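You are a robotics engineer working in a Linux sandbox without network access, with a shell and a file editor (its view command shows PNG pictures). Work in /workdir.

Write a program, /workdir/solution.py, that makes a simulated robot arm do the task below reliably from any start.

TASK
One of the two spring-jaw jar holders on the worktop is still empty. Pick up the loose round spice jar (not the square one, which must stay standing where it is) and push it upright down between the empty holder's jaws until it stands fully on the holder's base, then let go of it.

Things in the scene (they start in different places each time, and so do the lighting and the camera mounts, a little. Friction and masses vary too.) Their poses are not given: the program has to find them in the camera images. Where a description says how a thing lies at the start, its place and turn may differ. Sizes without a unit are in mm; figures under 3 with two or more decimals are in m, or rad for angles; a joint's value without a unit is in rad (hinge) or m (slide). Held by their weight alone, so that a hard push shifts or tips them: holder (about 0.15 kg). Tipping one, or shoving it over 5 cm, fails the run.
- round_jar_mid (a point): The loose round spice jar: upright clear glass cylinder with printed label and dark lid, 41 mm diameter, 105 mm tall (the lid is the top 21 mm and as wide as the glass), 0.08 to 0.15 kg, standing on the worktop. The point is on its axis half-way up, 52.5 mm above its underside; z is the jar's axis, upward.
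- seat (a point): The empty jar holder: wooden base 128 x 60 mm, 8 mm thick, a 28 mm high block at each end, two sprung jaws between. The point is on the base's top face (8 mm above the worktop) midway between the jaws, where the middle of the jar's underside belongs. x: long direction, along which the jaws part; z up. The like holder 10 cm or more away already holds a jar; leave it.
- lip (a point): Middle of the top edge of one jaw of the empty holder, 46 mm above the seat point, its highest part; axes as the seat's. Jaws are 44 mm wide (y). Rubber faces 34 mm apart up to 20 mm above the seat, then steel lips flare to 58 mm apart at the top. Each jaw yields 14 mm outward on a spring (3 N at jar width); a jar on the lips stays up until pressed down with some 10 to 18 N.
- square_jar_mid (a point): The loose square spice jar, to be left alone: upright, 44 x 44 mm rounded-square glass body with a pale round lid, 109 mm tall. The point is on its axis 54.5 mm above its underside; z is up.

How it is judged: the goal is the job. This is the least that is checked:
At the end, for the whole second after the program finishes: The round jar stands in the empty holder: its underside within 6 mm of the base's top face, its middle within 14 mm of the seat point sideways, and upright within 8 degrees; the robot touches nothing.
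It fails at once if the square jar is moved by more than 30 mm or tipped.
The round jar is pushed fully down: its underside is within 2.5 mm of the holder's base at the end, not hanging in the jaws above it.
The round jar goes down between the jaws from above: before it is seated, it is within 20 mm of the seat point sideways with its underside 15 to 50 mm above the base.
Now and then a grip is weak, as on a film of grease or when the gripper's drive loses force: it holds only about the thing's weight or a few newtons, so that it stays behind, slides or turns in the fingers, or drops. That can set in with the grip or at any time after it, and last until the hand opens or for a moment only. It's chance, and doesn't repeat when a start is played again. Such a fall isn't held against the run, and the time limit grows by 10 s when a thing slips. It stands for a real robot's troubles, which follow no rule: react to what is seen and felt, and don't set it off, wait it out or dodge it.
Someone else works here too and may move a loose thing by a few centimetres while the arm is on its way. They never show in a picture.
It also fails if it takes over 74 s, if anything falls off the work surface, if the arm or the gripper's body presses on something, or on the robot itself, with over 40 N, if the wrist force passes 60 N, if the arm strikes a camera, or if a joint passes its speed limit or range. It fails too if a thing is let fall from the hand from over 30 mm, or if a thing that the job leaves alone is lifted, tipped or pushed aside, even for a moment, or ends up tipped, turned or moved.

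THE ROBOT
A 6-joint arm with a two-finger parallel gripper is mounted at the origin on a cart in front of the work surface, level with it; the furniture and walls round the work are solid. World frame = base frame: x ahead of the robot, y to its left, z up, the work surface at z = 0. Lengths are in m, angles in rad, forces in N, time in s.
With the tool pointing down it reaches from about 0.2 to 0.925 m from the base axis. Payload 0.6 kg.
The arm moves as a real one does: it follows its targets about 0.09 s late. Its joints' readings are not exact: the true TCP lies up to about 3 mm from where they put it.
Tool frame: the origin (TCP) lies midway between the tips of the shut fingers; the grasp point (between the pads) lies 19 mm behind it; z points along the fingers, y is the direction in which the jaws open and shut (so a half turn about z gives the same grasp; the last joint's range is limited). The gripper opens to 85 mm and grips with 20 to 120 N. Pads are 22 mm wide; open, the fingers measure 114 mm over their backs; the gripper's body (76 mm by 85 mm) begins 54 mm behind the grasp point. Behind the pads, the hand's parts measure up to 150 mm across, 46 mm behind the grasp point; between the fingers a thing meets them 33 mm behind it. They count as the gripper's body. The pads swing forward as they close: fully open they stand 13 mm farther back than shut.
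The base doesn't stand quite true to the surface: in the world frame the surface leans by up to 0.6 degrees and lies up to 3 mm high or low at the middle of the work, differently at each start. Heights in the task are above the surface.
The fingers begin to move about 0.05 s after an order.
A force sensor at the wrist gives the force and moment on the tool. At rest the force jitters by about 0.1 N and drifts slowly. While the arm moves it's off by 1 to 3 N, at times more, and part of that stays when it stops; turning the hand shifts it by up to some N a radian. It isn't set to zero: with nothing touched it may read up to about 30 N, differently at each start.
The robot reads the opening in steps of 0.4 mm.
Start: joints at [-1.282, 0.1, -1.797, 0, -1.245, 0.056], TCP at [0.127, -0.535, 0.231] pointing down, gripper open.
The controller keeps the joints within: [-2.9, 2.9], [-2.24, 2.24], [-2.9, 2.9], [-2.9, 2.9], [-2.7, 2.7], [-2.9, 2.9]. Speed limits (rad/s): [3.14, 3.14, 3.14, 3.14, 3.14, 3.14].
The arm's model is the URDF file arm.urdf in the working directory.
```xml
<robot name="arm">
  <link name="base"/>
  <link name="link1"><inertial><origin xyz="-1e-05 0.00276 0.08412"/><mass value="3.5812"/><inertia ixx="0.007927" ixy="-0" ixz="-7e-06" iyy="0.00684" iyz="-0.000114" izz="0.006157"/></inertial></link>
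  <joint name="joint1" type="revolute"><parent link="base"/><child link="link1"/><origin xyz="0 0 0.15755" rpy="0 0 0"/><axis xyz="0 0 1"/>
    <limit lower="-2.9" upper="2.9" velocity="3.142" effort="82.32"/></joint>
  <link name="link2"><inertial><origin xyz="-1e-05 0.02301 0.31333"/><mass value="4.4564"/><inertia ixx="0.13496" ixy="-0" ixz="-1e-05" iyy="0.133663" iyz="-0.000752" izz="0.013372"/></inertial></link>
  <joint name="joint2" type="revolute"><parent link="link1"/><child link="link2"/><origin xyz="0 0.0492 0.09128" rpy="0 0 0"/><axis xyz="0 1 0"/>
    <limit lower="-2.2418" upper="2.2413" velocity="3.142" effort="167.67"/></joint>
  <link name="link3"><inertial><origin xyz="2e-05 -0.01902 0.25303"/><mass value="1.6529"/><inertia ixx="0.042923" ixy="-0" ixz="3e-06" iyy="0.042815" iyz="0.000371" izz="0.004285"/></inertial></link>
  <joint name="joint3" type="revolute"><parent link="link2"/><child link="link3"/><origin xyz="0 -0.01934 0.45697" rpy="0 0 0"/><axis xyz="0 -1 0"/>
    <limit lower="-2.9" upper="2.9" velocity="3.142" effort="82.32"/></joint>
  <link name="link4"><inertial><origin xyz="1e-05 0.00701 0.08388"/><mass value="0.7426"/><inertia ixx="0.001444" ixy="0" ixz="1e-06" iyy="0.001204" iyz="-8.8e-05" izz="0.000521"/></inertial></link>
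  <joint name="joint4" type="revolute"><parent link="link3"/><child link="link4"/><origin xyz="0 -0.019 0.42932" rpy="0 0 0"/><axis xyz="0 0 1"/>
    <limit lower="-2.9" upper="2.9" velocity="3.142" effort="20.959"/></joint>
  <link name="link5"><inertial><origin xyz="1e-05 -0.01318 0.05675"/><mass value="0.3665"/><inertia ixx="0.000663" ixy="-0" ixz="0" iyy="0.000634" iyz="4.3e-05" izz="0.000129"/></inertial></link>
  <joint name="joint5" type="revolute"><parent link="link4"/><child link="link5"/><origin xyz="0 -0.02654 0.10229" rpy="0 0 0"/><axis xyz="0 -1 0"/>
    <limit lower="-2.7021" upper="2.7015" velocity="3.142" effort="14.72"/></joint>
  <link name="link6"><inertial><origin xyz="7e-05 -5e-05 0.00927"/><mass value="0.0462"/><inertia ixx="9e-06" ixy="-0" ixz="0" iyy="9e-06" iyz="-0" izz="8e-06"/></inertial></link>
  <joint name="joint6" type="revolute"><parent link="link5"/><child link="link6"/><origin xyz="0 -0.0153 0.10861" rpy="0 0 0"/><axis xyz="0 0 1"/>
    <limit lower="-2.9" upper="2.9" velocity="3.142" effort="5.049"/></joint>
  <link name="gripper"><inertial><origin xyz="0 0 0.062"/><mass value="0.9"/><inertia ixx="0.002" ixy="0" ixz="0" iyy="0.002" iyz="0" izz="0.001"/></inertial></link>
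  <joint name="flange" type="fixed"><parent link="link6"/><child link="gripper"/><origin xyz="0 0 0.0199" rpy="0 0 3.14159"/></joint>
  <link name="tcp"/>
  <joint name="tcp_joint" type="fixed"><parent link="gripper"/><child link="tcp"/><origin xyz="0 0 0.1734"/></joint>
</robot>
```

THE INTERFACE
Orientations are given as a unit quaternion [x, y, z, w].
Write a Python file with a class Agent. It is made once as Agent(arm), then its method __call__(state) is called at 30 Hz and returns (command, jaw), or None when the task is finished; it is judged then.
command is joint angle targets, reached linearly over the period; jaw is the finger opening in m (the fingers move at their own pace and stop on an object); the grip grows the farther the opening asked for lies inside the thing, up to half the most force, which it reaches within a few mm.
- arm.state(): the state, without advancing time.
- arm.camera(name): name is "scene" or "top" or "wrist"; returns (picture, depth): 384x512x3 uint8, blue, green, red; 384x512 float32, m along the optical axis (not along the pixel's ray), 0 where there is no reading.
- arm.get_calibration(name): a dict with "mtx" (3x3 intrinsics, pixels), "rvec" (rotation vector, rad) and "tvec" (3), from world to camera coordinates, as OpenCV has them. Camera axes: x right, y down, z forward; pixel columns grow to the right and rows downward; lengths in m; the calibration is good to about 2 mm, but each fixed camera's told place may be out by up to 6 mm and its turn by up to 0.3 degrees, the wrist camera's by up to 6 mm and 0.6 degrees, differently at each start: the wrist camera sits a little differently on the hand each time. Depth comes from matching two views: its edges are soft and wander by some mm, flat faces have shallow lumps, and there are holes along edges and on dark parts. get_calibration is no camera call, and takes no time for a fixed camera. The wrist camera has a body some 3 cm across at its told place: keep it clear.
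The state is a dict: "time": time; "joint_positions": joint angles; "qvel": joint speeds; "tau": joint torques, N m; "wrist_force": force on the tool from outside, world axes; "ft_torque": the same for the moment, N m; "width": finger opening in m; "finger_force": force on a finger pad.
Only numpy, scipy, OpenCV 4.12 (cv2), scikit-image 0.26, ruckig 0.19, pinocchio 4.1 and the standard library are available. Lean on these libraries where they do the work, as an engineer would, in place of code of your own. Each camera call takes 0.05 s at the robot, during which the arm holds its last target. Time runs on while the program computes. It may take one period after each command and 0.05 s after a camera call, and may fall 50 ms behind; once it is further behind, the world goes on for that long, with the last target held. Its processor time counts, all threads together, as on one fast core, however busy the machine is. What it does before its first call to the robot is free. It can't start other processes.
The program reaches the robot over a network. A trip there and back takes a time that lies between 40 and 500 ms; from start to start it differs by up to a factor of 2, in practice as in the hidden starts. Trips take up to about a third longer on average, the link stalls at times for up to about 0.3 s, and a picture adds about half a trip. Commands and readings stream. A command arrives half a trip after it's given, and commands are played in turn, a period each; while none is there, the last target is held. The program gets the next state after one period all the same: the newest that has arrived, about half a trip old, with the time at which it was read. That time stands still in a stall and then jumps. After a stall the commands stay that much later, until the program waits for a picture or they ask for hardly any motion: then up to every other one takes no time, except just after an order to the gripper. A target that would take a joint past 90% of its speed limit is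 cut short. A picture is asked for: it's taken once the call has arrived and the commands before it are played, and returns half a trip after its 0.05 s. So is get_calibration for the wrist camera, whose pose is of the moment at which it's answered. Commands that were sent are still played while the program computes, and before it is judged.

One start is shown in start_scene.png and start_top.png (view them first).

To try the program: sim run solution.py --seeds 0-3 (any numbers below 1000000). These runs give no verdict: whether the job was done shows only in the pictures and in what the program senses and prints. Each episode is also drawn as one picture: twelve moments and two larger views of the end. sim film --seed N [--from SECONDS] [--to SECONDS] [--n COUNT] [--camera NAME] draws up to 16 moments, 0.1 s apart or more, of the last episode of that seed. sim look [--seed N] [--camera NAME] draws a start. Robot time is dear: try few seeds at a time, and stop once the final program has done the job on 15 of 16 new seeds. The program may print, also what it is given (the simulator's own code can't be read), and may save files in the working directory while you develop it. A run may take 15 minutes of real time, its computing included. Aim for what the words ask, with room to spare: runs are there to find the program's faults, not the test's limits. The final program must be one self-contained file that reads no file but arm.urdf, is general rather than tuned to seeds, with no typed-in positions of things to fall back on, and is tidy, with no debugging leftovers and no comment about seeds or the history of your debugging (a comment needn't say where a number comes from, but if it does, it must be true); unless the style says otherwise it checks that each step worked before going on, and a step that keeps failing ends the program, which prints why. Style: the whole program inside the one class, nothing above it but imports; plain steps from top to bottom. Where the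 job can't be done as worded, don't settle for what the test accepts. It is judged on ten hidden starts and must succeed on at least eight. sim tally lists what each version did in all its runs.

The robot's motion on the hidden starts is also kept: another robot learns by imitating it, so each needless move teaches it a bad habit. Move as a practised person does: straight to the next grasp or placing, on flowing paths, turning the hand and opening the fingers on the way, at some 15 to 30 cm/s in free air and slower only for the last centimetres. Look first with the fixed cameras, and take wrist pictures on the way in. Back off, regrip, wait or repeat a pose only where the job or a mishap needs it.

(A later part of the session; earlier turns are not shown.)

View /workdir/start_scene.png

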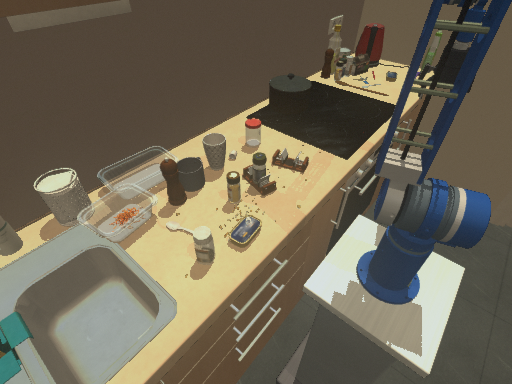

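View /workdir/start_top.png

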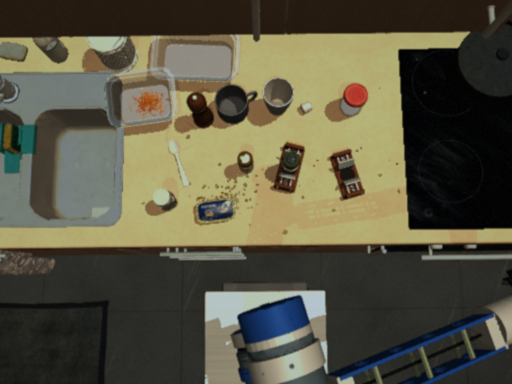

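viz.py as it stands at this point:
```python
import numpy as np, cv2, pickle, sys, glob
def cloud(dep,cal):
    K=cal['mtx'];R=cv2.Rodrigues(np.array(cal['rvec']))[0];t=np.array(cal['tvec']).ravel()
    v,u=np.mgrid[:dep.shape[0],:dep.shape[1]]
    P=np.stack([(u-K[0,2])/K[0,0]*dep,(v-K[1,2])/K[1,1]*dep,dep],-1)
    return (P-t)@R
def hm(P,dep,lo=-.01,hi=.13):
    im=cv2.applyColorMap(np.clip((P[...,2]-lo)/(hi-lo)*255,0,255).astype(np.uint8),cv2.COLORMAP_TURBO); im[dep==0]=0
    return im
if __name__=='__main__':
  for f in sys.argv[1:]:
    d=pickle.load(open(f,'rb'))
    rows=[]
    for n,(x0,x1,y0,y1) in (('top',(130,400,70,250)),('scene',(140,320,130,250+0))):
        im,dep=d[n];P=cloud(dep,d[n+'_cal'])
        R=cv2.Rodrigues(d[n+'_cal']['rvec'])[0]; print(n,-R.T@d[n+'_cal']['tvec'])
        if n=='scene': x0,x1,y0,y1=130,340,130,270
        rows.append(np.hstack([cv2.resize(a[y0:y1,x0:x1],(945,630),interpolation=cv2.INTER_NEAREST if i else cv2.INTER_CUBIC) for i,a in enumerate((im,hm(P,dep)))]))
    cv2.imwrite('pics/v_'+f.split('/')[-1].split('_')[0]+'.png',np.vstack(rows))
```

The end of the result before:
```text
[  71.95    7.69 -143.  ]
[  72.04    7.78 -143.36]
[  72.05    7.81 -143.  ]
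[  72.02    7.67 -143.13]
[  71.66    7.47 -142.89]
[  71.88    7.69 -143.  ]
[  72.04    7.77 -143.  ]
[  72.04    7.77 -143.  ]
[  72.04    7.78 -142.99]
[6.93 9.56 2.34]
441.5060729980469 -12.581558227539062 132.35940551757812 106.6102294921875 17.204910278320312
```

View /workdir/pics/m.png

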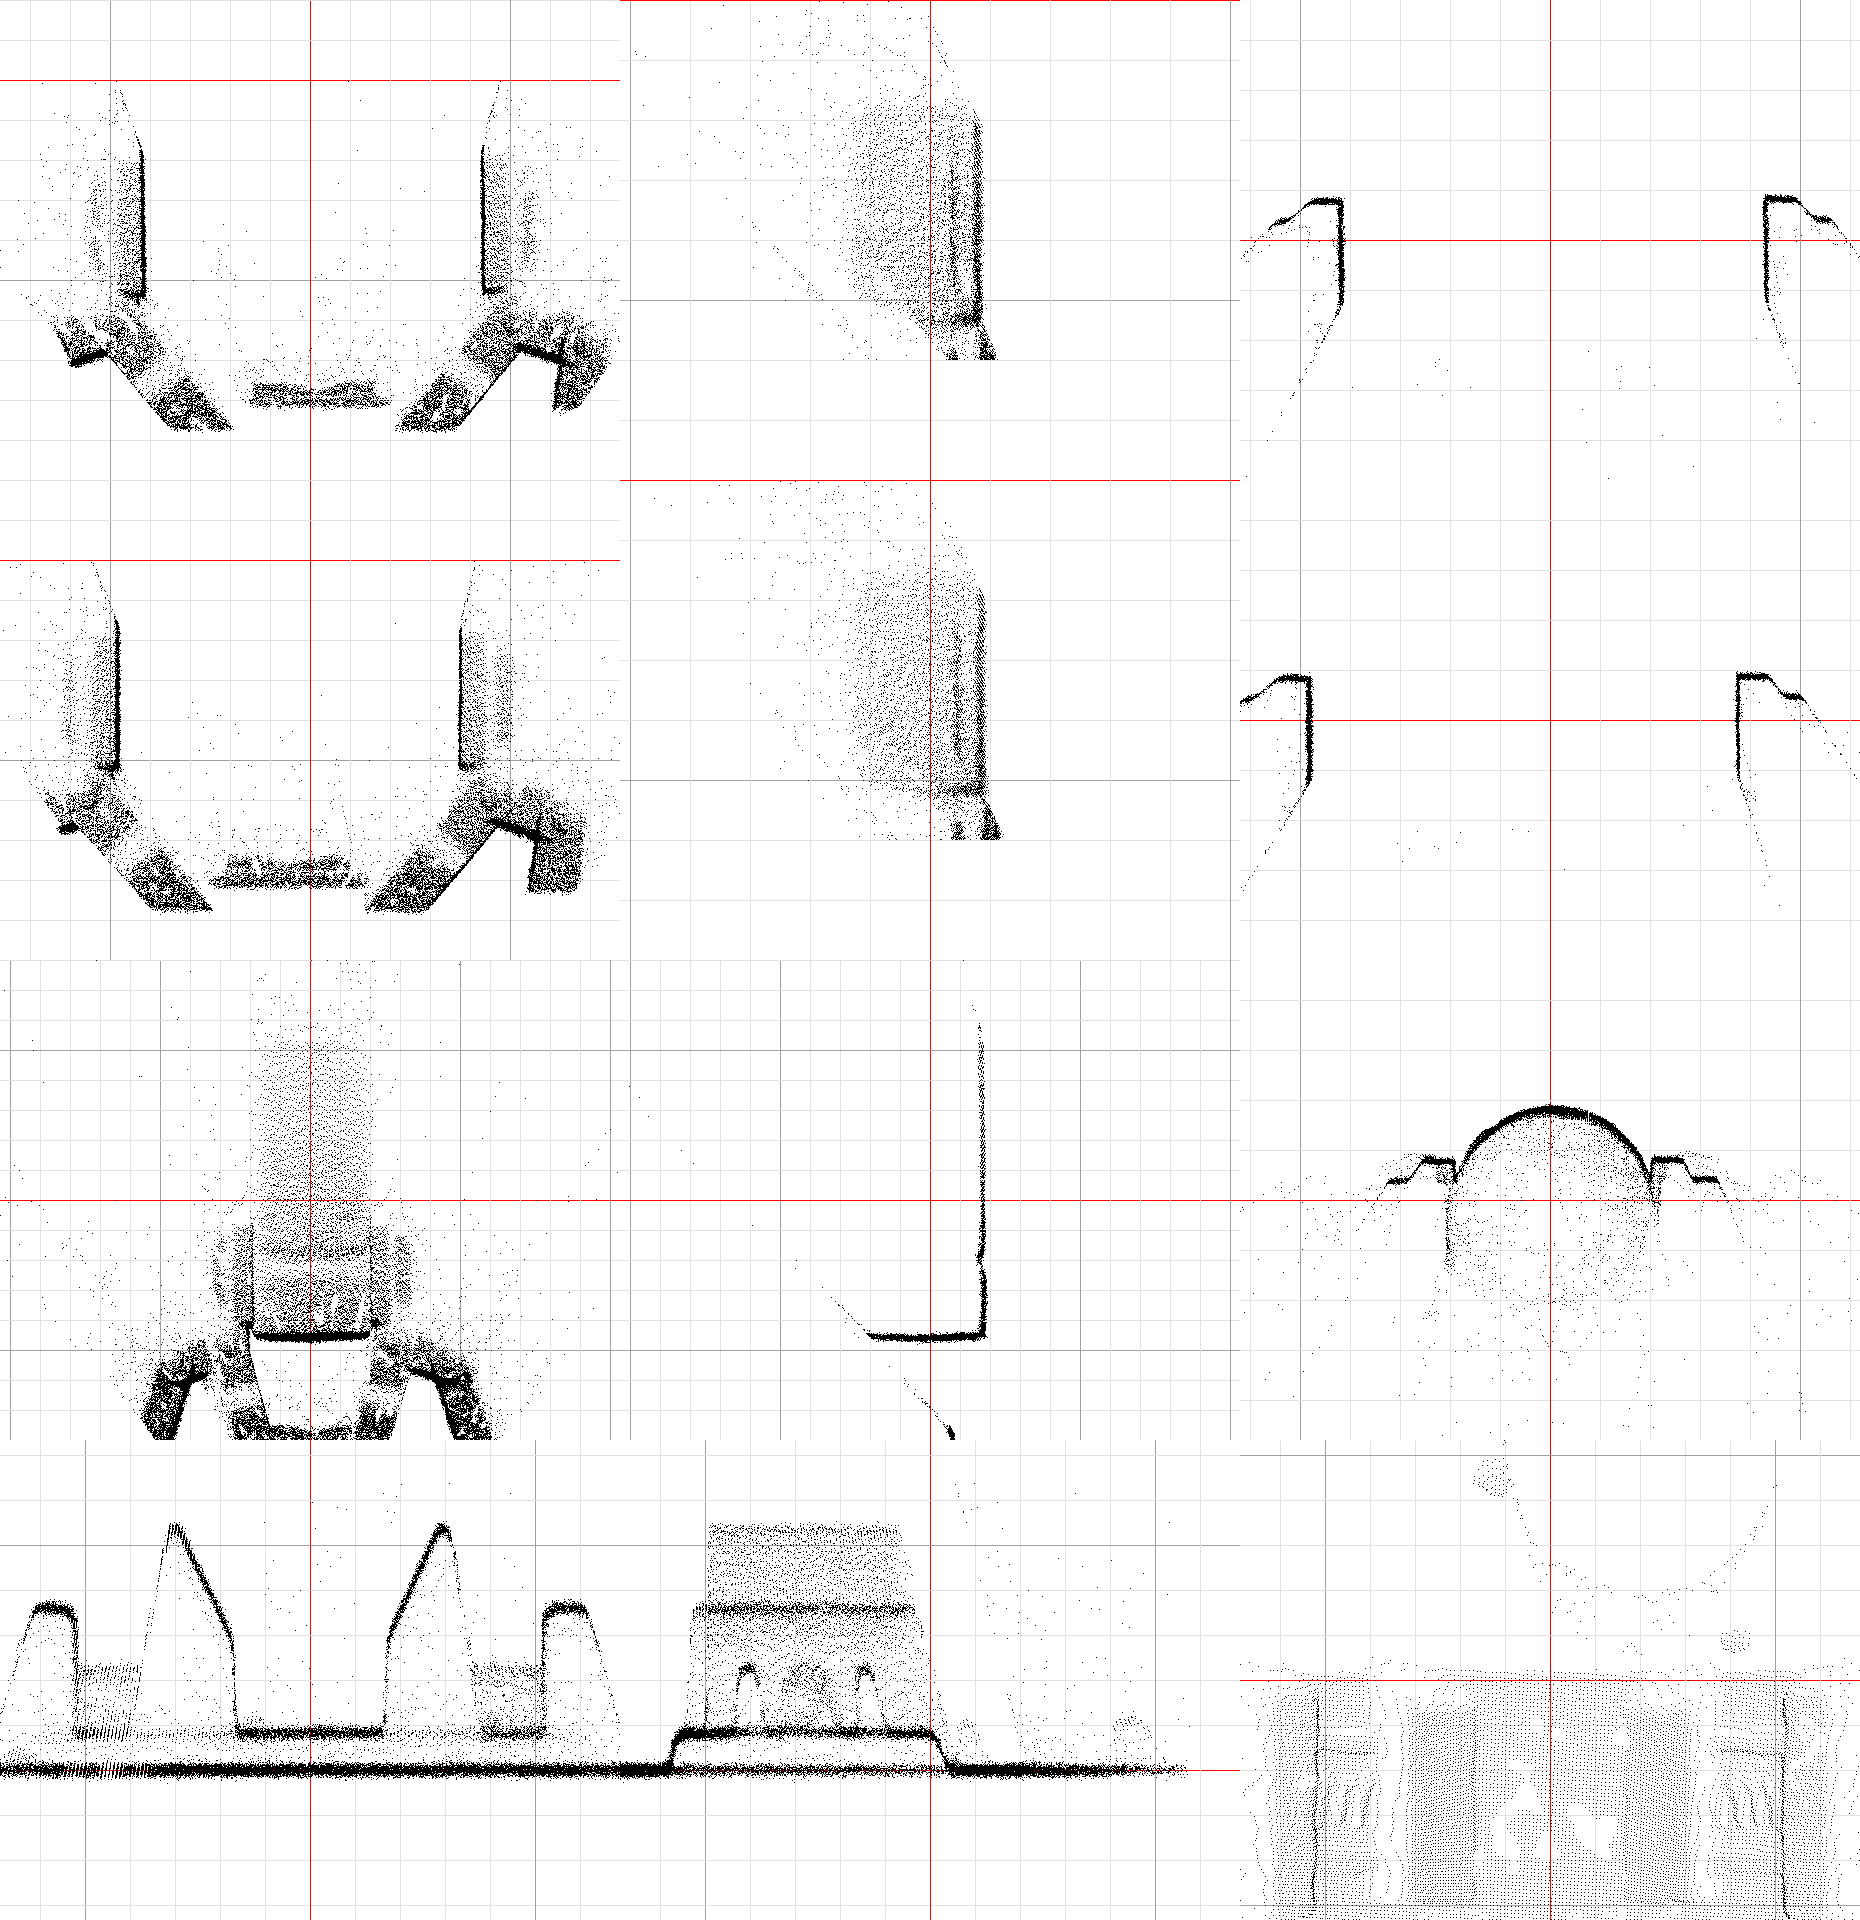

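```bash
cd /workdir; cat > solution.py <<'E'
"""Pick up the loose round spice jar and push it down into the empty spring-jaw holder."""
from itertools import product
from types import SimpleNamespace

import cv2
import numpy as np
import pinocchio as pin
from ruckig import InputParameter, Ruckig, Trajectory
from scipy import ndimage
from scipy.interpolate import CubicSpline
from scipy.optimize import least_squares


class Agent:
    """The job is a generator that yields once per control period. Units: m, rad, N, s."""

    class Mishap(Exception):
        """A step did not work; the text says why."""

    PERIOD = 1 / 30
    ATTEMPTS = 6
    UP = np.array([0.0, 0.0, 1.0])

    JAR_RADIUS, JAR_HEIGHT, LID_HEIGHT = 0.0205, 0.105, 0.021
    SEAT_HEIGHT, LIP_HEIGHT = 0.008, 0.046  # seat above the worktop, lips above the seat
    LIP_TOUCH = 0.028  # the jar's underside meets the lips this far above the seat

    OPEN, NARROW, SHUT = 0.085, 0.060, 0.030  # finger openings
    PAD_BACK = 0.019  # grasp point behind the TCP
    GRASP_DEPTH = 0.023  # grasp point below the top of the lid
    LOOK_BACK = 0.085  # the wrist picture of the jar is taken this far short of the grasp
    SPEED, JOINT_SPEED = 0.28, 1.3
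    JOINT_RANGE = np.array([2.8, 2.1, 2.7, 2.4, 2.2, 2.8])

    CELL, MAP_CORNER, MAP_SHAPE = 0.004, np.array([0.2, -0.6]), (170, 300)  # height map of the worktop
    GAPS = 0.004 * np.array([0, 1, 2, 3, 4, 6, 8])  # clearances that the map can tell apart

    def __init__(self, arm):
        self.arm = arm
        self.model = pin.buildModelFromUrdf("arm.urdf")
        self.data = self.model.createData()
        self.tcp = self.model.getFrameId("tcp")
        self.templates = {yaw: self.holder_template(yaw) for yaw in np.radians(np.arange(-90, 90, 10))}
        self.heights = np.zeros(self.MAP_SHAPE, np.float32)
        self.mount_checked = False
        self.jaw = self.OPEN
        self.steps = self.job()

    def __call__(self, state):
        self.state = state
        try:
            next(self.steps)
        except StopIteration:
            return None
        return self.q, self.jaw

    # ------------------------------------------------------------------ the job

    def job(self):
        self.q = np.array(self.state["joint_positions"])
        self.jar = self.seat = None
        for _ in range(self.ATTEMPTS):
            try:
                if self.seat is None:
                    self.survey()
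                if not self.holding():
                    if self.jar is None:
                        yield from self.search_for_jar()
                    yield from self.reach_for_jar()
                    yield from self.grasp_jar()
                yield from self.carry_to_holder()
                yield from self.push_home()
                yield from self.let_go()
                self.check_seated()
                print("Done: the jar stands in the holder.")
                return
            except self.Mishap as mishap:
                trouble = mishap
                print(f"{self.state['time']:.1f} s: {trouble}")
        print(f"Giving up after {self.ATTEMPTS} attempts: {trouble}")

    def survey(self):
        """Find the jar and the empty holder from above, and map everything else as obstacles."""
        camera = self.camera_pose(self.arm.get_calibration("wrist"))
        self.mount = self.pose(self.q).actInv(camera)
        self.wrist_matrix = self.arm.get_calibration("wrist")["mtx"]
        view = self.look("top")
        self.jar = self.find_standing_jar(view)
        self.seat = self.find_holder(view)
        self.remember(view, self.jar, margin=0.022)

    def search_for_jar(self):
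        """After a slip: find where the jar has gone, rising out of the cameras' way."""
        self.jaw = self.OPEN
        for height in (0.17, 0.30):
            hand = self.pose(self.q)
            raised = hand.translation + max(height - hand.translation[2], 0.02) * self.UP
            yield from self.move([raised], self.inverse(pin.SE3(hand.rotation, raised), self.q))
            for camera in ("scene", "wrist", "top"):
                self.jar = self.find_loose_jar(self.look(camera))
                if self.jar is not None:
                    return
        raise self.Mishap("the jar is nowhere to be seen")

    def reach_for_jar(self):
        """Bring the open hand close to the jar and measure the jar from there."""
        for _ in range(4):
            grasp, q, self.jaw = self.plan_grasp()
            look_pose = grasp * pin.SE3(np.eye(3), -self.LOOK_BACK * self.UP)
            yield from self.travel(self.inverse(look_pose, q))
            view = self.look("wrist")
            expected, self.jar = self.jar, self.find_loose_jar(view, near=self.jar.middle)
            if self.jar is None:
                raise self.Mishap("the jar is not where it was seen")
            self.remember(view, self.jar)
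            shift = np.linalg.norm(self.jar.middle - expected.middle)
            standing = self.jar.axis[2] > 0.99
            if self.jar.axis @ expected.axis > 0.95 and shift < (0.07 if standing else 0.004):
                return
        raise self.Mishap("the jar does not come to rest")

    def grasp_jar(self):
        """Go in along the fingers and close them round the lid end."""
        grasp, q, self.jaw = self.plan_grasp()
        entry = grasp.act(-0.055 * self.UP)
        jar, self.jar = self.jar, None
        rest = self.state["wrist_force"]
        blocked = yield from self.move([entry, grasp.translation], q, settle=0.05, slow=(0.01, 0.06),
                                       stop=lambda: np.linalg.norm(self.state["wrist_force"] - rest) > 12)
        if blocked:
            yield from self.relax()
            raise self.Mishap("the fingers met something on the way to the jar")
        self.in_hand = self.as_jar(grasp.actInv(jar.middle), grasp.rotation.T @ jar.axis)
        for _ in range(3):
            self.jaw = self.SHUT
            yield from self.wait_for(lambda: self.state["finger_force"] > 30 or self.state["width"] < 0.034, 1.8)
            if not self.holding():
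                raise self.Mishap("the fingers closed on nothing")
            if self.state["finger_force"] > 30:
                return
            print("The grip feels weak: gripping again.")
            yield from self.open_fingers(self.NARROW)
        raise self.Mishap("the grip stays weak")

    def carry_to_holder(self):
        """Carry the jar to just short of the seat; there, measure jar and holder in one picture."""
        if not self.on_seat(self.held_jar(self.pose(self.q))):
            place, q = self.plan_placing()
            ahead = place.rotation[:, 0] * [1, 1, 0]
            offset = (self.LIP_HEIGHT + 0.027) * self.UP - 0.025 * ahead / np.linalg.norm(ahead)
            hover = pin.SE3(place.rotation, place.translation + offset)
            yield from self.travel(self.inverse(hover, q), loaded=True)
        view = self.look("wrist")
        jar = self.find_held_jar(view)
        self.in_hand = self.as_jar(view.hand.actInv(jar.middle), view.hand.rotation.T @ jar.axis)
        self.seat = self.find_holder(view, jar, near=self.seat.point)
        self.remember(view, jar)

    def push_home(self):
        """Push the jar down between the jaws until the base pushes back."""
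        seat, up, rest = self.seat.point, self.seat.up, self.state["wrist_force"]

        def push():
            return (self.state["wrist_force"] - rest) @ up

        def height(q):
            return (self.pose(q).act(self.in_hand.underside) - seat) @ up

        _, q = self.plan_placing(sink=0.001)
        entry = seat + up * min(self.LIP_HEIGHT + 0.012, height(self.q))
        stopped = yield from self.move([entry, seat - 0.001 * up], q, tip=self.in_hand.underside,
                                       settle=self.LIP_HEIGHT, slow=(self.LIP_TOUCH - 0.006, 0.02),
                                       stop=lambda: push() > 25 or not self.holding())
        # The readings come late, so the target stays within 3 mm of them: that bounds the force.
        deadline = self.state["time"] + 5
        while not stopped and self.holding() and self.state["time"] < deadline:
            reached = height(self.state["joint_positions"])
            if (push() > 14 and reached < 0.003) or reached < -0.012:
                break
            step = np.clip(height(self.q) - (reached - 0.003), 0, 0.008 * self.PERIOD)
            target = self.pose(self.q)
            self.q = self.inverse(pin.SE3(target.rotation, target.translation - step * up), self.q)
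            yield
        if stopped:
            yield from self.relax()
        if not self.holding():
            raise self.Mishap("the jar slipped out of the fingers over the holder")
        if height(self.q) > self.LIP_TOUCH + 0.005:
            raise self.Mishap("the jar was blocked above the jaws")

    def let_go(self):
        """Open the fingers and draw them back clear of the jar."""
        yield from self.open_fingers(self.OPEN)
        clear = self.pose(self.q) * pin.SE3(np.eye(3), -0.075 * self.UP)
        yield from self.move([clear.translation], self.inverse(clear, self.q))

    def check_seated(self):
        view = self.look("wrist")
        expected = self.as_jar(self.seat.point + self.JAR_HEIGHT / 2 * self.seat.up, self.seat.up)
        near = (np.linalg.norm((view.points - expected.middle)[:, :2], axis=1) < 0.04) & (view.height > 0.06)
        jar = self.fit_jar(view, near & ~view.on_hand, [expected])
        if jar is None:
            raise self.Mishap("the jar is not in the holder")
        self.jar = jar
        self.seat = self.find_holder(view, jar, near=self.seat.point)
        offset = jar.underside - self.seat.point
        gap, aside = offset @ self.seat.up, np.linalg.norm(np.cross(offset, self.seat.up))
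        lean = np.degrees(np.arcsin(np.linalg.norm(np.cross(jar.axis, self.seat.up))))
        report = f"{gap * 1e3:.1f} mm above the base, {aside * 1e3:.1f} mm off centre, leaning {lean:.1f} degrees"
        if gap > 0.0018 or aside > 0.011 or lean > 5:
            raise self.Mishap(f"the jar is not seated: {report}")
        print(f"The jar is {report}.")

    # ------------------------------------------------------------------ the jar and the hand

    def as_jar(self, middle, axis):
        half = self.JAR_HEIGHT / 2 * axis
        return SimpleNamespace(middle=middle, axis=axis, underside=middle - half, top=middle + half)

    def held_jar(self, hand):
        return self.as_jar(hand.act(self.in_hand.middle), hand.rotation @ self.in_hand.axis)

    def holding(self):
        return self.jaw == self.SHUT and self.state["width"] > 0.035

    def on_seat(self, jar):
        """Whether the jar already stands between the lips."""
        offset = jar.underside - self.seat.point
        return np.linalg.norm(offset[:2]) < 0.018 and offset[2] < self.LIP_HEIGHT - 0.01 and jar.axis[2] > 0.9

    def open_fingers(self, opening):
        self.jaw = opening
        yield from self.wait_for(lambda: self.state["width"] > 0.050, 2.0)
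        if self.state["width"] <= 0.050:
            raise self.Mishap("the fingers do not open")

    def hand_points(self, opening):
        """Points filling the fingers' sweep, knuckles, body, wrist and camera, in the tool frame."""
        back = opening / 2 + 0.015
        camera = self.mount.translation
        boxes = [((-0.011, 0.021, -0.050), (0.011, back, -0.003)),
                 ((-0.011, -back, -0.050), (0.011, -0.021, -0.003)),
                 ((-0.020, -back - 0.018, -0.105), (0.020, back + 0.018, -0.062)),
                 ((-0.038, -0.043, -0.175), (0.038, 0.043, -0.073)),
                 ((-0.050, -0.050, -0.330), (0.050, 0.050, -0.200)),
                 (camera - 0.018, camera + 0.018)]
        return np.array([point for low, high in boxes for point in product(
            *(np.linspace(a, b, int((b - a) / 0.03) + 2) for a, b in zip(low, high)))])

    # ------------------------------------------------------------------ planning

    def plan_grasp(self):
        """Choose the grasp on the lid end: along the jar's axis if it stands, slanted if it has fallen."""
        jar = self.jar
        standing = jar.axis[2] > 0.97
        opening = self.OPEN if standing else self.NARROW
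        across = self.seat.along if standing else np.cross(jar.axis, self.UP)
        front = np.cross(across, -jar.axis)
        front /= np.linalg.norm(front)
        frame = np.column_stack([front, np.cross(-jar.axis, front), -jar.axis])
        options = []
        for spin, slant in product(np.radians(np.arange(0, 360, 15)), np.radians([0, 30, -30, 45, -45, 60, -60])):
            rotation = frame @ pin.rpy.rpyToMatrix(0, slant, spin)
            if -rotation[2, 2] < 0.45 or abs(rotation[2, 1]) > 0.25 or (standing and slant):
                continue
            forward = self.PAD_BACK - 0.006 * abs(np.sin(slant))
            position = jar.top - self.GRASP_DEPTH * jar.axis + forward * rotation[:, 2]
            cost = 1.5 * abs(np.sin(spin)) + 3 * slant**2 + 3 * np.arccos(min(1, -rotation[2, 2]))**2
            options.append((pin.SE3(rotation, position), cost))
        return *self.choose(options, opening, "the jar"), opening

    def plan_placing(self, sink=0.0):
        """Choose the hand's pose with the jar on the seat, preferably with the fingers in line with the jaws."""
        now, up = self.pose(self.q).rotation, self.seat.up
        upright = pin.Quaternion.FromTwoVectors(now @ self.in_hand.axis, up).matrix() @ now
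        in_line = np.arctan2(np.cross(upright[:, 1], self.seat.along) @ up, upright[:, 1] @ self.seat.along)
        options = []
        for spin in np.radians(np.arange(0, 360, 15)):
            rotation = pin.exp3((in_line + spin) * up) @ upright
            position = self.seat.point - sink * up - rotation @ self.in_hand.underside
            options.append((pin.SE3(rotation, position), 1.5 * abs(np.sin(spin))))
        return self.choose(options, self.OPEN, "the holder")

    def choose(self, options, opening, what):
        """Of (pose, cost) options, the pose and joints that also leave room and need little joint travel."""
        hand, best = self.hand_points(opening), None
        for pose, cost in options:
            gap = self.clearance(hand @ pose.rotation.T + pose.translation).min()
            q = self.joints_for(pose) if gap >= 0 else None
            if q is not None:
                cost += 250 * max(0, 0.012 - gap) + 0.5 * np.linalg.norm(q - self.q)
                if best is None or cost < best[0]:
                    best = cost, pose, q
        if best is None:
            raise self.Mishap(f"there is no room for the hand at {what}")
        return best[1:]

    def travel(self, q_goal, loaded=False):
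        """Go to q_goal on the shortest low arc that keeps the hand and its load clear of things."""
        start, goal = self.pose(self.q).translation, self.pose(q_goal).translation
        body = self.hand_points(self.jaw)
        if loaded:
            axis = np.linspace(self.in_hand.underside, self.in_hand.middle, 3)
            side = self.JAR_RADIUS * pin.Quaternion.FromTwoVectors(self.UP, self.in_hand.axis).matrix()
            body = np.vstack([body] + [axis + side @ [np.cos(a), np.sin(a), 0] for a in np.arange(8) * np.pi / 4])
        turned = np.array([body @ self.pose(q).rotation.T for q in np.linspace(self.q, q_goal, 21)])
        lift = 0.05 if loaded else 0.0
        span = (goal - start) * [1, 1, 0]
        share = np.linspace(0, 1, 15)[:, None]
        best = None
        for rise, bow in product((0, 0.025, 0.05, 0.08, 0.12), (0, 0.15, -0.15, 0.3, -0.3, 0.45, -0.45)):
            first = start + (max(lift, goal[2] - start[2]) + rise) * self.UP
            way = first + share * (goal + rise * self.UP - first)
            way = np.vstack([way + bow * np.sin(np.pi * share) * np.cross(self.UP, span), goal])
            path, gone, turn = self.curve(start, way, 0.016, lift, 0.0, 25)
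            cost = gone[-1] + rise
            if best is not None and cost >= best[0]:
                continue
            points = turned[np.rint(20 * turn).astype(int)] + path[:, None]
            gap = np.minimum(self.clearance(points), points[..., 2]).min(axis=1)
            wanted = np.minimum(self.GAPS[-1], np.minimum(gap[0] + 0.3 * gone, gap[-1] + 0.3 * gone[::-1]))
            cost += 30 * max(0, (wanted - gap).max() - 0.004)
            if best is None or cost < best[0]:
                best = cost, way
        dropped = yield from self.move(best[1], q_goal, rounding=0.016, lift=lift,
                                       stop=lambda: loaded and not self.holding())
        if dropped:
            yield from self.brake(*dropped)
            raise self.Mishap("the jar slipped out of the fingers")

    @staticmethod
    def curve(start, waypoints, rounding, lift, settle, count):
        """Points along a polyline with rounded corners, the distance to each, and how much of the
        hand's turn is done there: none during the first `lift`, all before the last `settle`."""
        corners = np.vstack([start, waypoints])
        knots = np.r_[0, np.cumsum(np.linalg.norm(np.diff(corners, axis=0), axis=1) + 1e-6)]
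        gone = np.linspace(0, knots[-1], count)
        path = np.column_stack([np.interp(gone, knots, column) for column in corners.T])
        padded = np.pad(path, ((count - 1, count - 1), (0, 0)), mode="reflect", reflect_type="odd")
        path = ndimage.gaussian_filter1d(padded, min(rounding / gone[1], count / 5), axis=0)[count - 1:2 * count - 1]
        begin, end = min(lift, 0.35 * gone[-1]), max(gone[-1] - settle, 0.5 * gone[-1])
        share = np.clip((gone - begin) / (end - begin), 0, 1)
        return path, gone, share**2 * (3 - 2 * share)

    # ------------------------------------------------------------------ moving

    def move(self, waypoints, q_goal, tip=np.zeros(3), rounding=0.007, lift=0.0, settle=0.0, slow=None, stop=None):
        """Take the tool point `tip` through the waypoints in one smooth stroke, ending at q_goal.
        slow = (distance, speed) slows the last stretch. If stop() cuts the move short, the joint
        path, the place on it and the last step along it are returned."""
        path, gone, turn = self.curve(self.pose(self.q).act(tip), waypoints, rounding, lift, settle, 80)
        joints = [self.q]
        for point, share in zip(path[1:], turn[1:]):
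            rotation = self.pose(self.q + share * (q_goal - self.q)).rotation
            joints.append(self.inverse(pin.SE3(rotation, point - rotation @ tip), joints[-1]))
        if np.any(np.abs(joints) > self.JOINT_RANGE + 0.08):
            raise self.Mishap("the way there leaves the joints' range")
        speed = self.SPEED
        if slow:
            speed = np.minimum(speed, slow[1] + 3 * np.maximum(0, gone[-1] - gone[1:] - slow[0]))
        seconds = np.hypot(np.linalg.norm(np.diff(path, axis=0), axis=1) / speed,
                           np.abs(np.diff(joints, axis=0)).max(axis=1) / self.JOINT_SPEED) + 1e-5
        spline = CubicSpline(np.r_[0, np.cumsum(seconds)], joints)
        request, profile = InputParameter(1), Trajectory(1)
        request.current_position, request.target_position = [0.0], [seconds.sum()]
        request.max_velocity, request.max_acceleration, request.max_jerk = [1.0], [3.0], [15.0]
        Ruckig(1).calculate(request, profile)
        for time in np.arange(self.PERIOD, profile.duration + 3 * self.PERIOD, self.PERIOD):
            (place,), (rate,), _ = profile.at_time(min(time, profile.duration))
            self.q = spline(place)
            yield
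            if stop and stop():
                return spline, place, rate * self.PERIOD

    def brake(self, spline, place, step):
        for share in np.linspace(1, 0, 9):
            place = min(place + share * step, spline.x[-1])
            self.q = spline(place)
            yield

    def relax(self):
        """Bring the target back to where the arm was stopped."""
        for self.q in np.linspace(self.q, self.state["joint_positions"], 4)[1:]:
            yield

    def wait_for(self, condition, seconds):
        deadline = self.state["time"] + seconds
        yield
        while not condition() and self.state["time"] < deadline:
            yield

    def pose(self, q):
        pin.framesForwardKinematics(self.model, self.data, np.asarray(q))
        return self.data.oMf[self.tcp].copy()

    def inverse(self, target, q):
        """Joints near q that give the target pose."""
        for _ in range(30):
            now = self.pose(q)
            error = np.r_[target.translation - now.translation, pin.log3(target.rotation @ now.rotation.T)]
            if np.abs(error).max() < 1e-6:
                break
            jacobian = pin.computeFrameJacobian(self.model, self.data, q, self.tcp, pin.LOCAL_WORLD_ALIGNED)
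            step = np.linalg.solve(jacobian.T @ jacobian + 1e-6 * np.eye(6), jacobian.T @ error)
            q = q + step / max(1, np.abs(step).max() / 0.4)
        return q

    def joints_for(self, target):
        """Joints for the target with the elbow up and the wrist bent down, or None if out of range."""
        q = np.array([np.arctan2(target.translation[1], target.translation[0]), 0.1, -1.9, 0, -1.15, 0])
        twist = self.pose(q).rotation.T @ target.rotation
        q[5] = np.arctan2(twist[1, 0] - twist[0, 1], twist[0, 0] + twist[1, 1])
        q = self.inverse(target, q)
        q[5] = (q[5] + np.pi) % (2 * np.pi) - np.pi
        fits = self.pose(q).isApprox(target, 1e-4) and q[4] < -0.25 and np.all(np.abs(q) < self.JOINT_RANGE)
        return q if fits else None

    # ------------------------------------------------------------------ seeing

    @staticmethod
    def camera_pose(calibration):
        return pin.SE3(pin.exp3(np.ravel(calibration["rvec"])), np.ravel(calibration["tvec"])).inverse()

    def look(self, name):
        """A picture as world points, with their heights above the worktop and their brightness against it."""
        picture, depth = self.arm.camera(name)
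        self.state = self.arm.state()
        hand = self.pose(self.state["joint_positions"])
        stride = 2 if name == "wrist" else 1
        window = np.ones((3, 3), np.uint8)
        jump = cv2.dilate(depth, window) - cv2.erode(np.where(depth > 0, depth, np.float32(9)), window)
        rows, columns = stride * np.array(np.nonzero(((depth > 0) & (jump < 0.04 * depth))[::stride, ::stride]))
        matrix = self.wrist_matrix if name == "wrist" else self.arm.get_calibration(name)["mtx"]
        rays = np.column_stack([columns, rows, np.ones(len(rows))]) @ np.linalg.inv(matrix).T
        points = rays * depth[rows, columns, None]
        if name == "wrist" and not self.mount_checked:
            self.correct_mount(points @ self.mount.rotation.T + self.mount.translation)
        camera = hand * self.mount if name == "wrist" else self.camera_pose(self.arm.get_calibration(name))
        points = points @ camera.rotation.T + camera.translation
        cells = self.cells(points)
        keep = np.all((cells > 0) & (cells < np.array(self.MAP_SHAPE) - 1), axis=1)
        keep &= (points[:, 2] > -0.025) & (points[:, 2] < 0.30)
        points, grey = points[keep], cv2.cvtColor(picture, cv2.COLOR_BGR2GRAY)[rows[keep], columns[keep]]

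        basis = np.column_stack([points[:, :2], np.ones(len(points))])
        sample, levels, plane = basis[::7], points[::7, 2], np.zeros(3)
        for band in (0.02, 0.008, 0.004, 0.003):
            flat = np.abs(levels - sample @ plane) < band
            if flat.sum() < 100:
                raise self.Mishap(f"the {name} camera does not see the worktop")
            plane = np.linalg.lstsq(sample[flat], levels[flat], rcond=None)[0]
        up = np.r_[-plane[:2], 1]
        local = (points - hand.translation) @ hand.rotation
        return SimpleNamespace(
            points=points, height=points[:, 2] - basis @ plane, plane=plane, up=up / np.linalg.norm(up),
            shade=grey / np.percentile(grey[::7][flat], 70), hand=hand, local=local,
            on_hand=(local[:, 2] < 0.012) & (np.hypot(local[:, 0], local[:, 1]) < 0.11),
            tolerance=0.002 if name == "wrist" else 0.005)

    def correct_mount(self, local):
        """Shift the wrist camera's told place so that the open pads appear where they are."""
        self.mount_checked = True
        x, y, z = local.T
        beside = (np.abs(z + 0.032) < 0.008) & (np.abs(x) < 0.022) & (np.abs(np.abs(y) - 0.048) < 0.018)
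        if min(np.sum(beside & (y > 0)), np.sum(beside & (y < 0))) < 30:
            return
        left, right = np.percentile(y[beside & (y > 0)], 15), np.percentile(y[beside & (y < 0)], 85)
        edge = np.abs(np.abs(y - (left + right) / 2) - (left - right) / 2 - 0.003) < 0.002
        face = np.median(x[beside & edge])
        tip, heel = np.percentile(z[edge & (np.abs(x - face) < 0.001) & (np.abs(z + 0.032) < 0.03)], [98, 30])
        error = np.array([face - 0.011, (left + right) / 2, tip + 0.0145])
        if np.abs(error).max() < 0.010:
            self.mount = pin.SE3(self.mount.rotation, self.mount.translation - error)

    def cells(self, points):
        return np.rint((points[..., :2] - self.MAP_CORNER) / self.CELL).astype(int)

    def height_map(self, view, use):
        """The highest point in each cell; -1 where nothing was seen."""
        grid = np.full(self.MAP_SHAPE, -1.0)
        np.maximum.at(grid, tuple(self.cells(view.points[use]).T), view.height[use])
        return grid.astype(np.float32)

    def remember(self, view, jar, margin=0.008):
        """Enter all but the hand and the jar in the obstacle map."""
        seen = self.height_map(view, ~view.on_hand & (self.jar_distance(view.points, jar) > margin))
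        self.heights = np.where(seen > -1, seen, self.heights)
        things = np.where(self.heights > 0.013, self.heights, np.float32(-1))
        sizes = 2 * np.rint(self.GAPS / self.CELL).astype(int) + 1
        self.widened = [cv2.dilate(things, cv2.getStructuringElement(cv2.MORPH_ELLIPSE, (n, n))) for n in sizes]

    def clearance(self, points):
        """How far each point is from the mapped things, up to the largest of GAPS; negative inside them."""
        cells = np.clip(self.cells(points), 0, np.array(self.MAP_SHAPE) - 1)
        index = cells[..., 0] * self.MAP_SHAPE[1] + cells[..., 1]
        return np.max([np.minimum(gap, points[..., 2] - grid.take(index))
                       for gap, grid in zip(self.GAPS, self.widened)], axis=0)

    def blobs(self, view, use):
        """The chosen points split into groups that touch when seen from above."""
        labels, count = ndimage.label(ndimage.binary_dilation(self.height_map(view, use) > -1))
        index = np.flatnonzero(use)
        owner = labels[tuple(self.cells(view.points[index]).T)]
        return [index[owner == label] for label in np.flatnonzero(np.bincount(owner, minlength=count + 1) >= 40)]

    def find_standing_jar(self, view):
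        """The dark lid of the jar's height and width that has no holder round it."""
        best = None
        raised = view.points[(view.height > 0.025) & (view.height < 0.06), :2]
        for blob in self.blobs(view, view.height > 0.085):
            top = np.median(view.height[blob])
            lid = blob[np.abs(view.height[blob] - top) < 0.008]
            if len(lid) < 30:
                continue
            centre = view.points[lid].mean(axis=0)
            radius = np.sqrt(2) * np.linalg.norm(view.points[lid, :2].std(axis=0))
            around = np.sum(np.abs(np.linalg.norm(raised - centre[:2], axis=1) - 0.048) < 0.014) / len(lid)
            misfit = (((top - self.JAR_HEIGHT) / 0.004)**2 + ((radius - self.JAR_RADIUS + 0.002) / 0.003)**2
                      + (max(0, np.percentile(view.shade[lid], 25) - 0.4) / 0.12)**2 + 4 * min(around, 1))
            if misfit < 8 and (best is None or misfit < best[0]):
                best = misfit, centre
        if best is None:
            raise self.Mishap("the round jar is not to be seen")
        return self.as_jar(np.r_[best[1][:2], self.JAR_HEIGHT / 2], self.UP)

    def find_loose_jar(self, view, near=None):
        """The jar, in any pose, among the things that are not on the obstacle map; None if it is not seen."""
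        known = self.widened[3][tuple(self.cells(view.points).T)]
        new = ~view.on_hand & (view.height > np.maximum(0.012, known + 0.01)) & (view.height < 0.17)
        if near is not None:
            new &= np.linalg.norm((view.points - near)[:, :2], axis=1) < 0.12
        for blob in sorted(self.blobs(view, new), key=len, reverse=True)[:4]:
            points, top = view.points[blob], np.percentile(view.height[blob], 90)
            lengthwise = np.linalg.eigh(np.cov(points.T))[1][:, 2]
            guesses = [self.as_jar(points.mean(axis=0) - 0.012 * self.UP, lengthwise)]
            if top > 0.09:
                lid = points[view.height[blob] > top - 0.008].mean(axis=0)
                guesses.insert(0, self.as_jar(lid - self.JAR_HEIGHT / 2 * view.up, view.up))
            jar = self.fit_jar(view, blob, guesses)
            if jar is None:
                continue
            along, shade = (points - jar.middle) @ jar.axis, view.shade[blob]
            if abs(jar.axis[2]) > 0.5:
                sign = np.sign(jar.axis[2])
            elif np.ptp(np.percentile(along, [1, 99])) > 0.8 * self.JAR_HEIGHT:
                ends = [np.percentile(shade[s * along > np.percentile(s * along, 99) - 0.018], 30) for s in (1, -1)]
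                sign = 1 if ends[0] < ends[1] else -1
            else:
                continue
            lid = sign * along > self.JAR_HEIGHT / 2 - self.LID_HEIGHT
            if lid.any() and np.percentile(shade[lid], 25) < 0.5:
                return self.as_jar(jar.middle, view.up if sign * jar.axis[2] > 0.995 else sign * jar.axis)
        return None

    def find_held_jar(self, view):
        """The jar between the pads, which may have slid or turned there."""
        x, y, z = view.local.T
        between = (np.abs(y) < 0.017) & (z > -0.056) & (np.hypot(x, z + self.PAD_BACK) < 0.125)
        between &= (view.height > self.SEAT_HEIGHT + self.LIP_HEIGHT + 0.004) | (np.hypot(x, z) < 0.03)
        pivot, guesses = view.hand.act(-self.PAD_BACK * self.UP), []
        jar = self.held_jar(view.hand)
        for angle, slide in product((0, 0.5, -0.5), (0, 0.02)):
            turn = pin.exp3(angle * view.hand.rotation[:, 1])
            guesses.append(self.as_jar(pivot + turn @ (jar.middle - slide * jar.axis - pivot), turn @ jar.axis))
        jar = self.fit_jar(view, between, guesses)
        if jar is None or not self.holding():
            raise self.Mishap("the jar is not to be seen between the fingers")
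        return jar

    def jar_distance(self, points, jar):
        """Signed distance of the points from the jar's surface."""
        offset = points - jar.middle
        along = offset @ jar.axis
        radial = np.sqrt(np.maximum(np.einsum("ij,ij->i", offset, offset) - along**2, 0))
        return self.box_distance(radial - self.JAR_RADIUS, np.abs(along) - self.JAR_HEIGHT / 2)

    @staticmethod
    def box_distance(*beyond):
        """Signed distance from a solid, given how far the points lie beyond each pair of its faces."""
        return np.linalg.norm(np.maximum(beyond, 0), axis=0) + np.minimum(np.max(beyond, axis=0), 0)

    def fit_jar(self, view, use, guesses):
        """Fit the jar's cylinder to the chosen points, from each guess in turn; None if it does not fit."""
        points = view.points[use]
        if len(points) < 40:
            return None
        points = points[np.linspace(0, len(points) - 1, min(len(points), 500)).astype(int)]
        best, best_share = None, 0.7
        for guess in guesses:
            frame = pin.Quaternion.FromTwoVectors(self.UP, guess.axis).matrix()

            def moved(p):
                return self.as_jar(guess.middle + p[:3], frame @ pin.exp3(np.r_[p[3:] / 0.05, 0])[:, 2])

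            fit = least_squares(lambda p: self.jar_distance(points, moved(p)), np.zeros(5), x_scale=0.01,
                                loss="soft_l1", f_scale=view.tolerance / 2, ftol=1e-3, max_nfev=25)
            share = np.mean(np.abs(fit.fun) < view.tolerance)
            if share > best_share:
                best, best_share = moved(fit.x), share
            if best_share > 0.9:
                break
        return best

    def holder_distance(self, x, y, height):
        """Signed distance from the holder's base, end blocks, jaws, lips and springs, in its own frame."""
        x, y, z = np.abs(x), np.abs(y), height - self.SEAT_HEIGHT
        flare = np.arctan2(0.012, 0.026)
        along_lip = (x - 0.023) * np.sin(flare) + (z - 0.033) * np.cos(flare)
        behind_lip = (x - 0.023) * np.cos(flare) - (z - 0.033) * np.sin(flare)
        return np.min([
            self.box_distance(x - 0.064, y - 0.030, z),
            self.box_distance(np.abs(x - 0.058) - 0.006, y - 0.025, z - 0.028),
            self.box_distance(np.abs(x - 0.020) - 0.003, y - 0.022, z - 0.020),
            self.box_distance(np.abs(behind_lip - 0.0015) - 0.0015, y - 0.022, np.abs(along_lip) - 0.0143),
            self.box_distance(np.abs(x - 0.038) - 0.015, y - 0.015, z - 0.014)], axis=0)

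    def holder_template(self, yaw):
        """The empty holder's height map."""
        x, y, z = np.meshgrid(*2 * [self.CELL * np.arange(-19, 20)], np.arange(0, 0.06, 0.002), indexing="ij")
        c, s = np.cos(yaw), np.sin(yaw)
        inside = self.holder_distance(c * x + s * y, c * y - s * x, z) < 0.001
        return (inside * z).max(axis=2).astype(np.float32)

    def find_holder(self, view, jar=None, near=None):
        """The empty holder's seat: match its height map, then fit its shape to the points."""
        use = ~view.on_hand
        if jar is not None:
            use &= (view.height < 0.065) & (self.jar_distance(view.points, jar) > 0.005)
        grid = cv2.GaussianBlur(np.clip(self.height_map(view, use), 0, 0.08), (3, 3), 0)
        corner = np.zeros(2, int)
        if near is not None:
            corner = np.maximum(self.cells(near) - 34, 0)
            grid = grid[corner[0]:corner[0] + 69, corner[1]:corner[1] + 69]
        matches = []
        for yaw, template in self.templates.items():
            score, _, (column, row), _ = cv2.minMaxLoc(cv2.matchTemplate(grid, template, cv2.TM_SQDIFF))
            matches.append((score / np.sum(template**2), *(self.MAP_CORNER + self.CELL * (corner + [row, column] + 19)), yaw))
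        score, *guess = min(matches)

        def in_holder(p, index):
            x, y = (view.points[index, :2] - p[:2]).T
            return np.cos(p[2]) * x + np.sin(p[2]) * y, np.cos(p[2]) * y - np.sin(p[2]) * x, view.height[index]

        index = np.flatnonzero(use & (view.height > 1.5 * view.tolerance) & (view.height < 0.06))
        x, y, _ = in_holder(guess, index)
        index = index[(np.abs(x) < 0.072) & (np.abs(y) < 0.038)]
        if score > 0.75 or len(index) < 100:
            raise self.Mishap("the empty holder is not to be seen")
        index = index[::1 + len(index) // 1200]
        fit = least_squares(lambda p: self.holder_distance(*in_holder(p, index)), guess, x_scale=[0.01, 0.01, 0.2],
                            loss="cauchy", f_scale=view.tolerance, ftol=1e-4, max_nfev=20)
        if np.mean(np.abs(fit.fun) < 2 * view.tolerance) < 0.65:
            raise self.Mishap("what was taken for the empty holder has another shape")
        x, y, yaw = fit.x
        return SimpleNamespace(point=np.array([x, y, view.plane @ [x, y, 1] + self.SEAT_HEIGHT]),
                               along=np.array([np.cos(yaw), np.sin(yaw), 0]), up=view.up)
E
cat > off.py <<'E'
import numpy as np,pickle,glob,time,solution,sys
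np.set_printoptions(precision=4,suppress=True,linewidth=200)
class Arm:
    def camera(s,n): return s.d[n]
    def get_calibration(s,n): return s.d[n+'_cal']
    def state(s): return s.d['st']
def T(f,*a,**k):
    t=time.process_time();r=f(*a,**k);print('   ',f.__name__,'%.0f ms'%((time.process_time()-t)*1e3));return r
for g in sorted(glob.glob('data/g*'))[::-1]:
    arm=Arm();arm.d=pickle.load(open(g,'rb'));A=solution.Agent(arm);A.state=arm.d['st'];A.q=A.state['joint_positions']
    T(A.survey);print(A.jar.middle,A.seat);m0=A.mount.translation.copy()
    try:A.look('wrist')
    except Exception as e:print(e)
    print('mount',(A.mount.translation-m0)*1e3)
    g_,q,_=T(A.plan_grasp);print(q)
    T(next,A.travel(q))
    import viz;P=viz.cloud(arm.d['top'][1],arm.d['top_cal']);print(P[[0,10,20,25,30,35],256])
log,pics=pickle.load(open('data/ex.pkl','rb'))
def v(i):
    n,im,dep,c,st,q=pics[i];arm.d={n:(im,dep),n+'_cal':c,'st':st};return T(A.look,n)
V=v(0);j=T(A.find_loose_jar,V,A.jar.middle);print(j,V.plane);T(A.remember,V,j)
V=v(1);j=T(A.find_loose_jar,V,A.jar.middle);print(j)
A.in_hand=A.as_jar(np.array([0,0,.01]),-A.UP);A.jaw=A.SHUT
for i in (4,5,6,9):
    V=v(i);j=T(A.find_held_jar,V);print(V.hand.actInv(j.underside),j.axis,V.up);print(T(A.find_holder,V,j,A.seat.point))
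V=v(10);A.seat=A.find_holder(v(5),j,A.seat.point);v(10);T(A.check_seated)
E
OMP_NUM_THREADS=1 python3 off.py
```

```text
    survey 88 ms
[0.4305 0.2168 0.0525] namespace(point=array([ 0.4215, -0.3047,  0.005 ]), along=array([ 0.9913, -0.1313,  0.    ]), up=array([ 0.0088, -0.0006,  1.    ]))
mount [2.5458 5.1464 6.0681]
    plan_grasp 6 ms
[ 0.5307  0.1511 -2.1031 -0.     -0.8874 -0.9084]
    next 21 ms
[[0.5729 0.0215 0.6962]
 [0.5921 0.0216 0.6317]
 [0.5979 0.0217 0.5884]
 [0.59   0.0219 0.5872]
 [0.6708 0.0216 0.4024]
 [0.2087 0.0237 1.359 ]]
    survey 82 ms
[0.4411 0.1475 0.0525] namespace(point=array([ 0.4537, -0.0426,  0.0133]), along=array([0.9662, 0.2579, 0.    ]), up=array([ 0.0007, -0.0039,  1.    ]))
mount [ 3.0277 -0.8681  8.0972]
    plan_grasp 6 ms
[ 0.3894  0.1175 -2.1418 -0.     -0.8824 -1.4423]
    next 14 ms
[[0.6059 0.0375 0.6762]
 [0.6024 0.0378 0.6544]
 [0.6032 0.0383 0.6231]
 [0.6045 0.0385 0.6049]
 [0.604  0.0387 0.5894]
 [0.6039 0.039  0.5725]]
    look 9 ms
    find_loose_jar 9 ms
namespace(middle=array([0.4402, 0.1513, 0.0512]), axis=array([-0.008 , -0.0099,  0.9999]), underside=array([ 0.4406,  0.1518, -0.0013]), top=array([0.4398, 0.1508, 0.1037])) [ 0.008   0.0099 -0.0065]
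    remember 5 ms
    look 10 ms
    find_loose_jar 10 ms
namespace(middle=array([0.4407, 0.1513, 0.05  ]), axis=array([-0.0089, -0.0103,  0.9999]), underside=array([ 0.4411,  0.1518, -0.0025]), top=array([0.4402, 0.1507, 0.1025]))
    look 10 ms
    find_held_jar 9 ms
[ 0.0002 -0.0008  0.0676] [-0.0074 -0.0079  0.9999] [-0.0075 -0.0093  0.9999]
    find_holder 25 ms
namespace(point=array([ 0.4509, -0.0417,  0.0051]), along=array([0.9562, 0.2927, 0.    ]), up=array([-0.0075, -0.0093,  0.9999]))
    look 11 ms
    find_held_jar 9 ms
[ 0.0003 -0.0008  0.0675] [-0.0082 -0.0055  1.    ] [-0.0081 -0.0095  0.9999]
    find_holder 24 ms
namespace(point=array([ 0.4503, -0.0422,  0.005 ]), along=array([0.9561, 0.2932, 0.    ]), up=array([-0.0081, -0.0095,  0.9999]))
    look 9 ms
    find_held_jar 6 ms
[ 0.0004 -0.0007  0.0675] [-0.0061 -0.0046  1.    ] [-0.008  -0.0093  0.9999]
    find_holder 18 ms
namespace(point=array([ 0.4499, -0.0421,  0.0052]), along=array([0.9568, 0.2908, 0.    ]), up=array([-0.008 , -0.0093,  0.9999]))
    look 8 ms
    find_held_jar 6 ms
[ 0.0001 -0.0004  0.0675] [-0.0041 -0.0065  1.    ] [-0.0077 -0.0095  0.9999]
    find_holder 19 ms
namespace(point=array([ 0.4522, -0.0408,  0.0054]), along=array([0.9562, 0.2926, 0.    ]), up=array([-0.0077, -0.0095,  0.9999]))
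    look 9 ms
    look 8 ms
    look 8 ms
The jar is 0.2 mm above the base, 2.0 mm off centre, leaning 0.4 degrees.
    check_seated 32 ms
```

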